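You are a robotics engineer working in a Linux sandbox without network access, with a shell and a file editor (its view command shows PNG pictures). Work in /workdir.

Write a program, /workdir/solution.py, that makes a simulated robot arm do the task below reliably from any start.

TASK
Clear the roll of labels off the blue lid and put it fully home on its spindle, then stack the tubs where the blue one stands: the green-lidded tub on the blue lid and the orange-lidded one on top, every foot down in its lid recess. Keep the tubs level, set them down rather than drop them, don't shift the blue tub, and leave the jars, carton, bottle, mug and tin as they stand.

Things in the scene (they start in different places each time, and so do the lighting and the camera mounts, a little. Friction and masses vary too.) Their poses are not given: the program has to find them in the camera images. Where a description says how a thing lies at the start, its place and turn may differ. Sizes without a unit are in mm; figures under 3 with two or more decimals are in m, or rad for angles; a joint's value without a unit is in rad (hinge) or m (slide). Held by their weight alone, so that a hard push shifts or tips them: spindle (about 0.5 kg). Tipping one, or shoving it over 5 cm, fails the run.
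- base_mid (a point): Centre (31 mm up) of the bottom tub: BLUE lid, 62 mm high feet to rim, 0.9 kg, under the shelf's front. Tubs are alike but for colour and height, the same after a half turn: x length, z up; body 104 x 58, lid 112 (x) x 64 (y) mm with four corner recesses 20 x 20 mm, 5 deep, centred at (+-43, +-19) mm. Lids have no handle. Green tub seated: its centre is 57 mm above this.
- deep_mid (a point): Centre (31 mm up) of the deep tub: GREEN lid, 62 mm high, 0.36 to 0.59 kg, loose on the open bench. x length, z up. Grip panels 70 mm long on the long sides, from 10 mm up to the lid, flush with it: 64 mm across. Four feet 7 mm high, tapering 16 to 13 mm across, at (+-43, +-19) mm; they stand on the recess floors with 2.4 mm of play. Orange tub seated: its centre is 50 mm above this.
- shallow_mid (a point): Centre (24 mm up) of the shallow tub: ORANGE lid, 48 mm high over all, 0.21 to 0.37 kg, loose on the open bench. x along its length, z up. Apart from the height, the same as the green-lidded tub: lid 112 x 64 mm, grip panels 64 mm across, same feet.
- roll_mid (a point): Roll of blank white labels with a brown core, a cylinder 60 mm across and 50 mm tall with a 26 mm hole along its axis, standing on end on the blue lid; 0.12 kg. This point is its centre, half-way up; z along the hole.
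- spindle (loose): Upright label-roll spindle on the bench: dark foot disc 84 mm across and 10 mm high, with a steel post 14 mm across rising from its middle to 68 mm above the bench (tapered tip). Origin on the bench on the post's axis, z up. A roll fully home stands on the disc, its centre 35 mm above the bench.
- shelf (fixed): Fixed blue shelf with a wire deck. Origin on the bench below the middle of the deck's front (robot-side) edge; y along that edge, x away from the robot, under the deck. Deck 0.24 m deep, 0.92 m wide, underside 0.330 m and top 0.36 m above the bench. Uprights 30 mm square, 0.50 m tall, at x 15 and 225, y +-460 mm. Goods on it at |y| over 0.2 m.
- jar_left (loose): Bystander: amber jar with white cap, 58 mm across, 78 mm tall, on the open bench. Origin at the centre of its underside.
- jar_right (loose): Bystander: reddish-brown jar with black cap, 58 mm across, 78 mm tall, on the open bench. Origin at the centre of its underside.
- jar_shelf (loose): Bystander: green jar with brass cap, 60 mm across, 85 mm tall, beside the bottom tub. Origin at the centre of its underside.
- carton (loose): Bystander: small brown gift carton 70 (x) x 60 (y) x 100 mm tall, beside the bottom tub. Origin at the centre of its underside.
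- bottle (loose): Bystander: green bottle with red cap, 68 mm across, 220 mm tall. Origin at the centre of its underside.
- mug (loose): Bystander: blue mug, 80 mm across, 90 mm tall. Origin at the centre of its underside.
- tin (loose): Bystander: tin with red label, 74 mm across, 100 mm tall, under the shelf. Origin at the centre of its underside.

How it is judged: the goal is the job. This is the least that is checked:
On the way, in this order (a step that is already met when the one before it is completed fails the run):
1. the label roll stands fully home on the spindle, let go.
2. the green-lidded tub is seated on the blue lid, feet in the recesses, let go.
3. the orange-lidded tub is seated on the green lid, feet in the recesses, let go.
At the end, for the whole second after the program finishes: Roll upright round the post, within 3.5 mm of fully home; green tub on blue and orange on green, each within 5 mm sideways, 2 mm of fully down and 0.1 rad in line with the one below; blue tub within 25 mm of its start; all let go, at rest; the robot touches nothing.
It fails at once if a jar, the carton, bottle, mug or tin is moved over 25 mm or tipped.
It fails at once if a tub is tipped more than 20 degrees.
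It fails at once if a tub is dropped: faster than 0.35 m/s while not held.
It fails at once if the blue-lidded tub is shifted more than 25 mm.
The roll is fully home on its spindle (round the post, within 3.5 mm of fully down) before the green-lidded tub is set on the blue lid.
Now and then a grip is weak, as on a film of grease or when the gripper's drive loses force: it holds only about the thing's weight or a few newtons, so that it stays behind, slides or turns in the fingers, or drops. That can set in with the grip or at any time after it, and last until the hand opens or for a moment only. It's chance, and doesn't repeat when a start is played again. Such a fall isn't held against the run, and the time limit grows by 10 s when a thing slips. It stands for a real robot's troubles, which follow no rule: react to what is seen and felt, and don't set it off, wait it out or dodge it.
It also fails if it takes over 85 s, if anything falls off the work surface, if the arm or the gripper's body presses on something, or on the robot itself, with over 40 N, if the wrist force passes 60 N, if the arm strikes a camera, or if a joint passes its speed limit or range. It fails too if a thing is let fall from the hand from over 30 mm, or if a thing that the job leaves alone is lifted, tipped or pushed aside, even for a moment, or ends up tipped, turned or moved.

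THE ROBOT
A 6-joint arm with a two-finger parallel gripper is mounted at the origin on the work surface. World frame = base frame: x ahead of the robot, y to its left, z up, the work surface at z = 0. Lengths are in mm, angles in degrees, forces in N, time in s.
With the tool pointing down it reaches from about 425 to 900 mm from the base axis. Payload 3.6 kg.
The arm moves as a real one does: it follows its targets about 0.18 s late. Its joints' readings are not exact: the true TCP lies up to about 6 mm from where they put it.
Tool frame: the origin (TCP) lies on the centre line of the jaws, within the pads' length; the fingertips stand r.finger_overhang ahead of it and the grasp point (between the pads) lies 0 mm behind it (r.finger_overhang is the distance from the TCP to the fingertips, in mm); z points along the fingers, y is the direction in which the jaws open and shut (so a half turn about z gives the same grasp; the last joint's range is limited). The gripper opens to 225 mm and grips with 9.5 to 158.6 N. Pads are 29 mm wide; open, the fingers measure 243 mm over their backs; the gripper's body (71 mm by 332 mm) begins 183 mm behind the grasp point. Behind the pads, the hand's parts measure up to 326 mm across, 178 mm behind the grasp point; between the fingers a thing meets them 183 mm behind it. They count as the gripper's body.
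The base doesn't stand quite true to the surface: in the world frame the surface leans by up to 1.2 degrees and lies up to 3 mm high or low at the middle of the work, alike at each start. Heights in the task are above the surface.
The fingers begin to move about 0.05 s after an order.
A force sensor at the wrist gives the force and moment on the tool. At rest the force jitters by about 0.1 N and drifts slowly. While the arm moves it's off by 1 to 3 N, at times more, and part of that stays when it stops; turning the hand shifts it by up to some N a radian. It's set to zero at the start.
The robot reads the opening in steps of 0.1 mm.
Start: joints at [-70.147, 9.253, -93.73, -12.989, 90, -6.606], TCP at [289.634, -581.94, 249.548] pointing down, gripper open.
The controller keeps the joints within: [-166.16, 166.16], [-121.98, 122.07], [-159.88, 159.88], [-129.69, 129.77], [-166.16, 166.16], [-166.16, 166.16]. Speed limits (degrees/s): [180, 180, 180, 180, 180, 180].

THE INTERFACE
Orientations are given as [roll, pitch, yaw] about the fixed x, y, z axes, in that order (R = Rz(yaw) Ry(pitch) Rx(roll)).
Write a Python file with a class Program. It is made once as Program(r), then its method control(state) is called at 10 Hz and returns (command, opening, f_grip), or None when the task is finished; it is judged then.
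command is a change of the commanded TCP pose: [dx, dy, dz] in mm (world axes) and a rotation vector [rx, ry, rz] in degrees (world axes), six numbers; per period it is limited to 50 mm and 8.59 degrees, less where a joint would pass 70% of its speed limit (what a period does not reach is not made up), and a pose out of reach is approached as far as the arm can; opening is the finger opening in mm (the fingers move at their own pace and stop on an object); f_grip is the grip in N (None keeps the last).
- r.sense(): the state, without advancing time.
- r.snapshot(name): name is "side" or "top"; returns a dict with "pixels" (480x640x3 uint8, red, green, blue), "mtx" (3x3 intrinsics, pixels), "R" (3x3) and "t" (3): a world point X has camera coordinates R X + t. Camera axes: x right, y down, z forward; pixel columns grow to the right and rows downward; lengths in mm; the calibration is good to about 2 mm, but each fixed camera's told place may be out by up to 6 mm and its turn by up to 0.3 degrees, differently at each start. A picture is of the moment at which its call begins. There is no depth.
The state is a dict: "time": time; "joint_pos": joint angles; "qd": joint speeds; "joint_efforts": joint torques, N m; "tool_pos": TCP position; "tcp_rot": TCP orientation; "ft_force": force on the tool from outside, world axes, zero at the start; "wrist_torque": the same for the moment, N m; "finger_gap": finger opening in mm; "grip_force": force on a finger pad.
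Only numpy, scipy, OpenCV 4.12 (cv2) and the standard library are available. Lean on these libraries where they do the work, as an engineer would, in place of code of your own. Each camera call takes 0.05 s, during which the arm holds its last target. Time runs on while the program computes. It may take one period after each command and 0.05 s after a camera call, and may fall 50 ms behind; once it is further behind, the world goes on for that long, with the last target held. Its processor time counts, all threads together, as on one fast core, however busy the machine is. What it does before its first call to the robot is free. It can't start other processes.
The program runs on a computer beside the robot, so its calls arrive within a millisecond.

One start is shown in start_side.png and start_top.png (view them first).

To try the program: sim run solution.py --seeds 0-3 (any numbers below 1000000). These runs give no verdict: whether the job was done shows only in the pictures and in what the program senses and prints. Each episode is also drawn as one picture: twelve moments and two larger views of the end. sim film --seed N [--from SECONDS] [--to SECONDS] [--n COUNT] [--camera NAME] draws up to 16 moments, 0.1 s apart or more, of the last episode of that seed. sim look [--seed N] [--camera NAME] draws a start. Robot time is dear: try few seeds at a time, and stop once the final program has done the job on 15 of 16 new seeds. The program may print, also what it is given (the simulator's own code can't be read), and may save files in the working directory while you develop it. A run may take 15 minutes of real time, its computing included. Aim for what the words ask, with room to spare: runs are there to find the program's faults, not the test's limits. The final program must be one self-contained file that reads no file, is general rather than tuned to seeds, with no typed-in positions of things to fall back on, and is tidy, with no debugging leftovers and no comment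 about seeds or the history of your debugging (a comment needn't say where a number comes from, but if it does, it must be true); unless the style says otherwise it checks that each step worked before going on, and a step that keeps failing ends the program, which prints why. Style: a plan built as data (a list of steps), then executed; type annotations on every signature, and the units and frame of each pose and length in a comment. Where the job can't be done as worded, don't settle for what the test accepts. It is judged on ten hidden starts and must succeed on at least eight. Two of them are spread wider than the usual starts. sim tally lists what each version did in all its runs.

View /workdir/start_side.png

View /workdir/start_top.png

```bash
cd /workdir; ls -la; sim --help; sim run --help; sim look --help; sim film --help; python3 -c "import cv2,scipy,numpy,sys;print(cv2.__version__,scipy.__version__,numpy.__version__,sys.version)"; nproc
```

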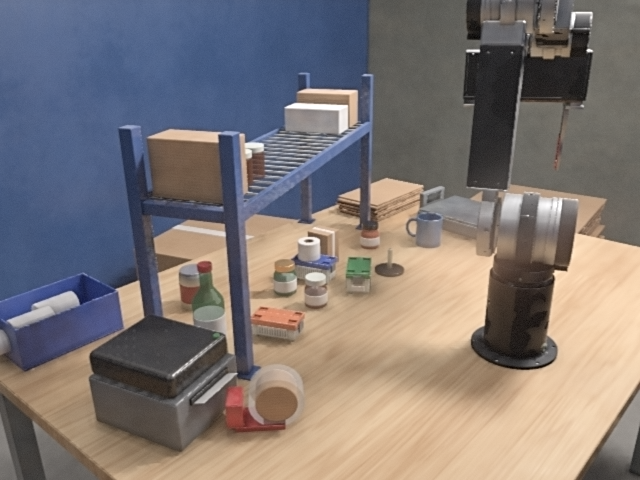

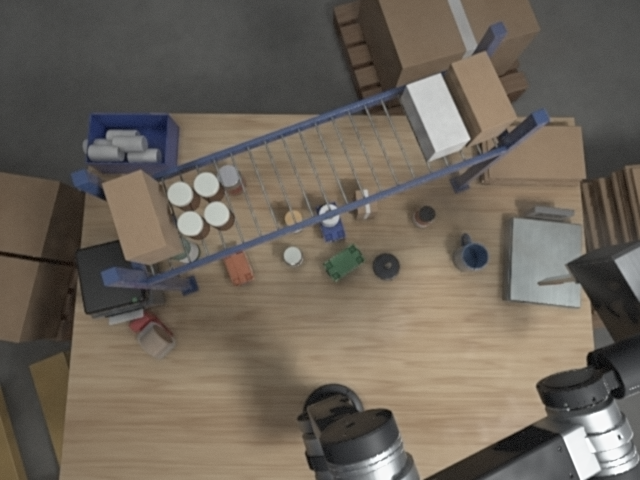

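```text
total 800
drwxr-xr-x  3 agent agent   4096 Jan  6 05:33 .
drwxr-xr-x 23 root  root    4096 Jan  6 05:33 ..
drwxr-xr-x  2 agent agent   4096 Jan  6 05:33 pics
-rw-r--r--  1 agent agent 401660 Jan  1  1970 start_side.png
-rw-r--r--  1 agent agent 397760 Jan  1  1970 start_top.png
usage: sim [-h] {run,look,film,tally} ...

positional arguments:
  {run,look,film,tally}

options:
  -h, --help            show this help message and exit
usage: sim run [-h] [--seeds SEEDS] [--film] program

positional arguments:
  program

options:
  -h, --help     show this help message and exit
  --seeds SEEDS
  --film
usage: sim look [-h] [--seed SEED] [--camera CAMERA]

options:
  -h, --help       show this help message and exit
  --seed SEED
  --camera CAMERA
usage: sim film [-h] [--seed SEED] [--from START] [--to STOP] [--n N]
                [--camera CAMERA]

options:
  -h, --help       show this help message and exit
  --seed SEED
  --from START
  --to STOP
  --n N
  --camera CAMERA
4.12.0 1.16.1 2.3.5 3.13.15 (main, Aug  5 2026, 12:25:43) [GCC 15.3.0]
4
```

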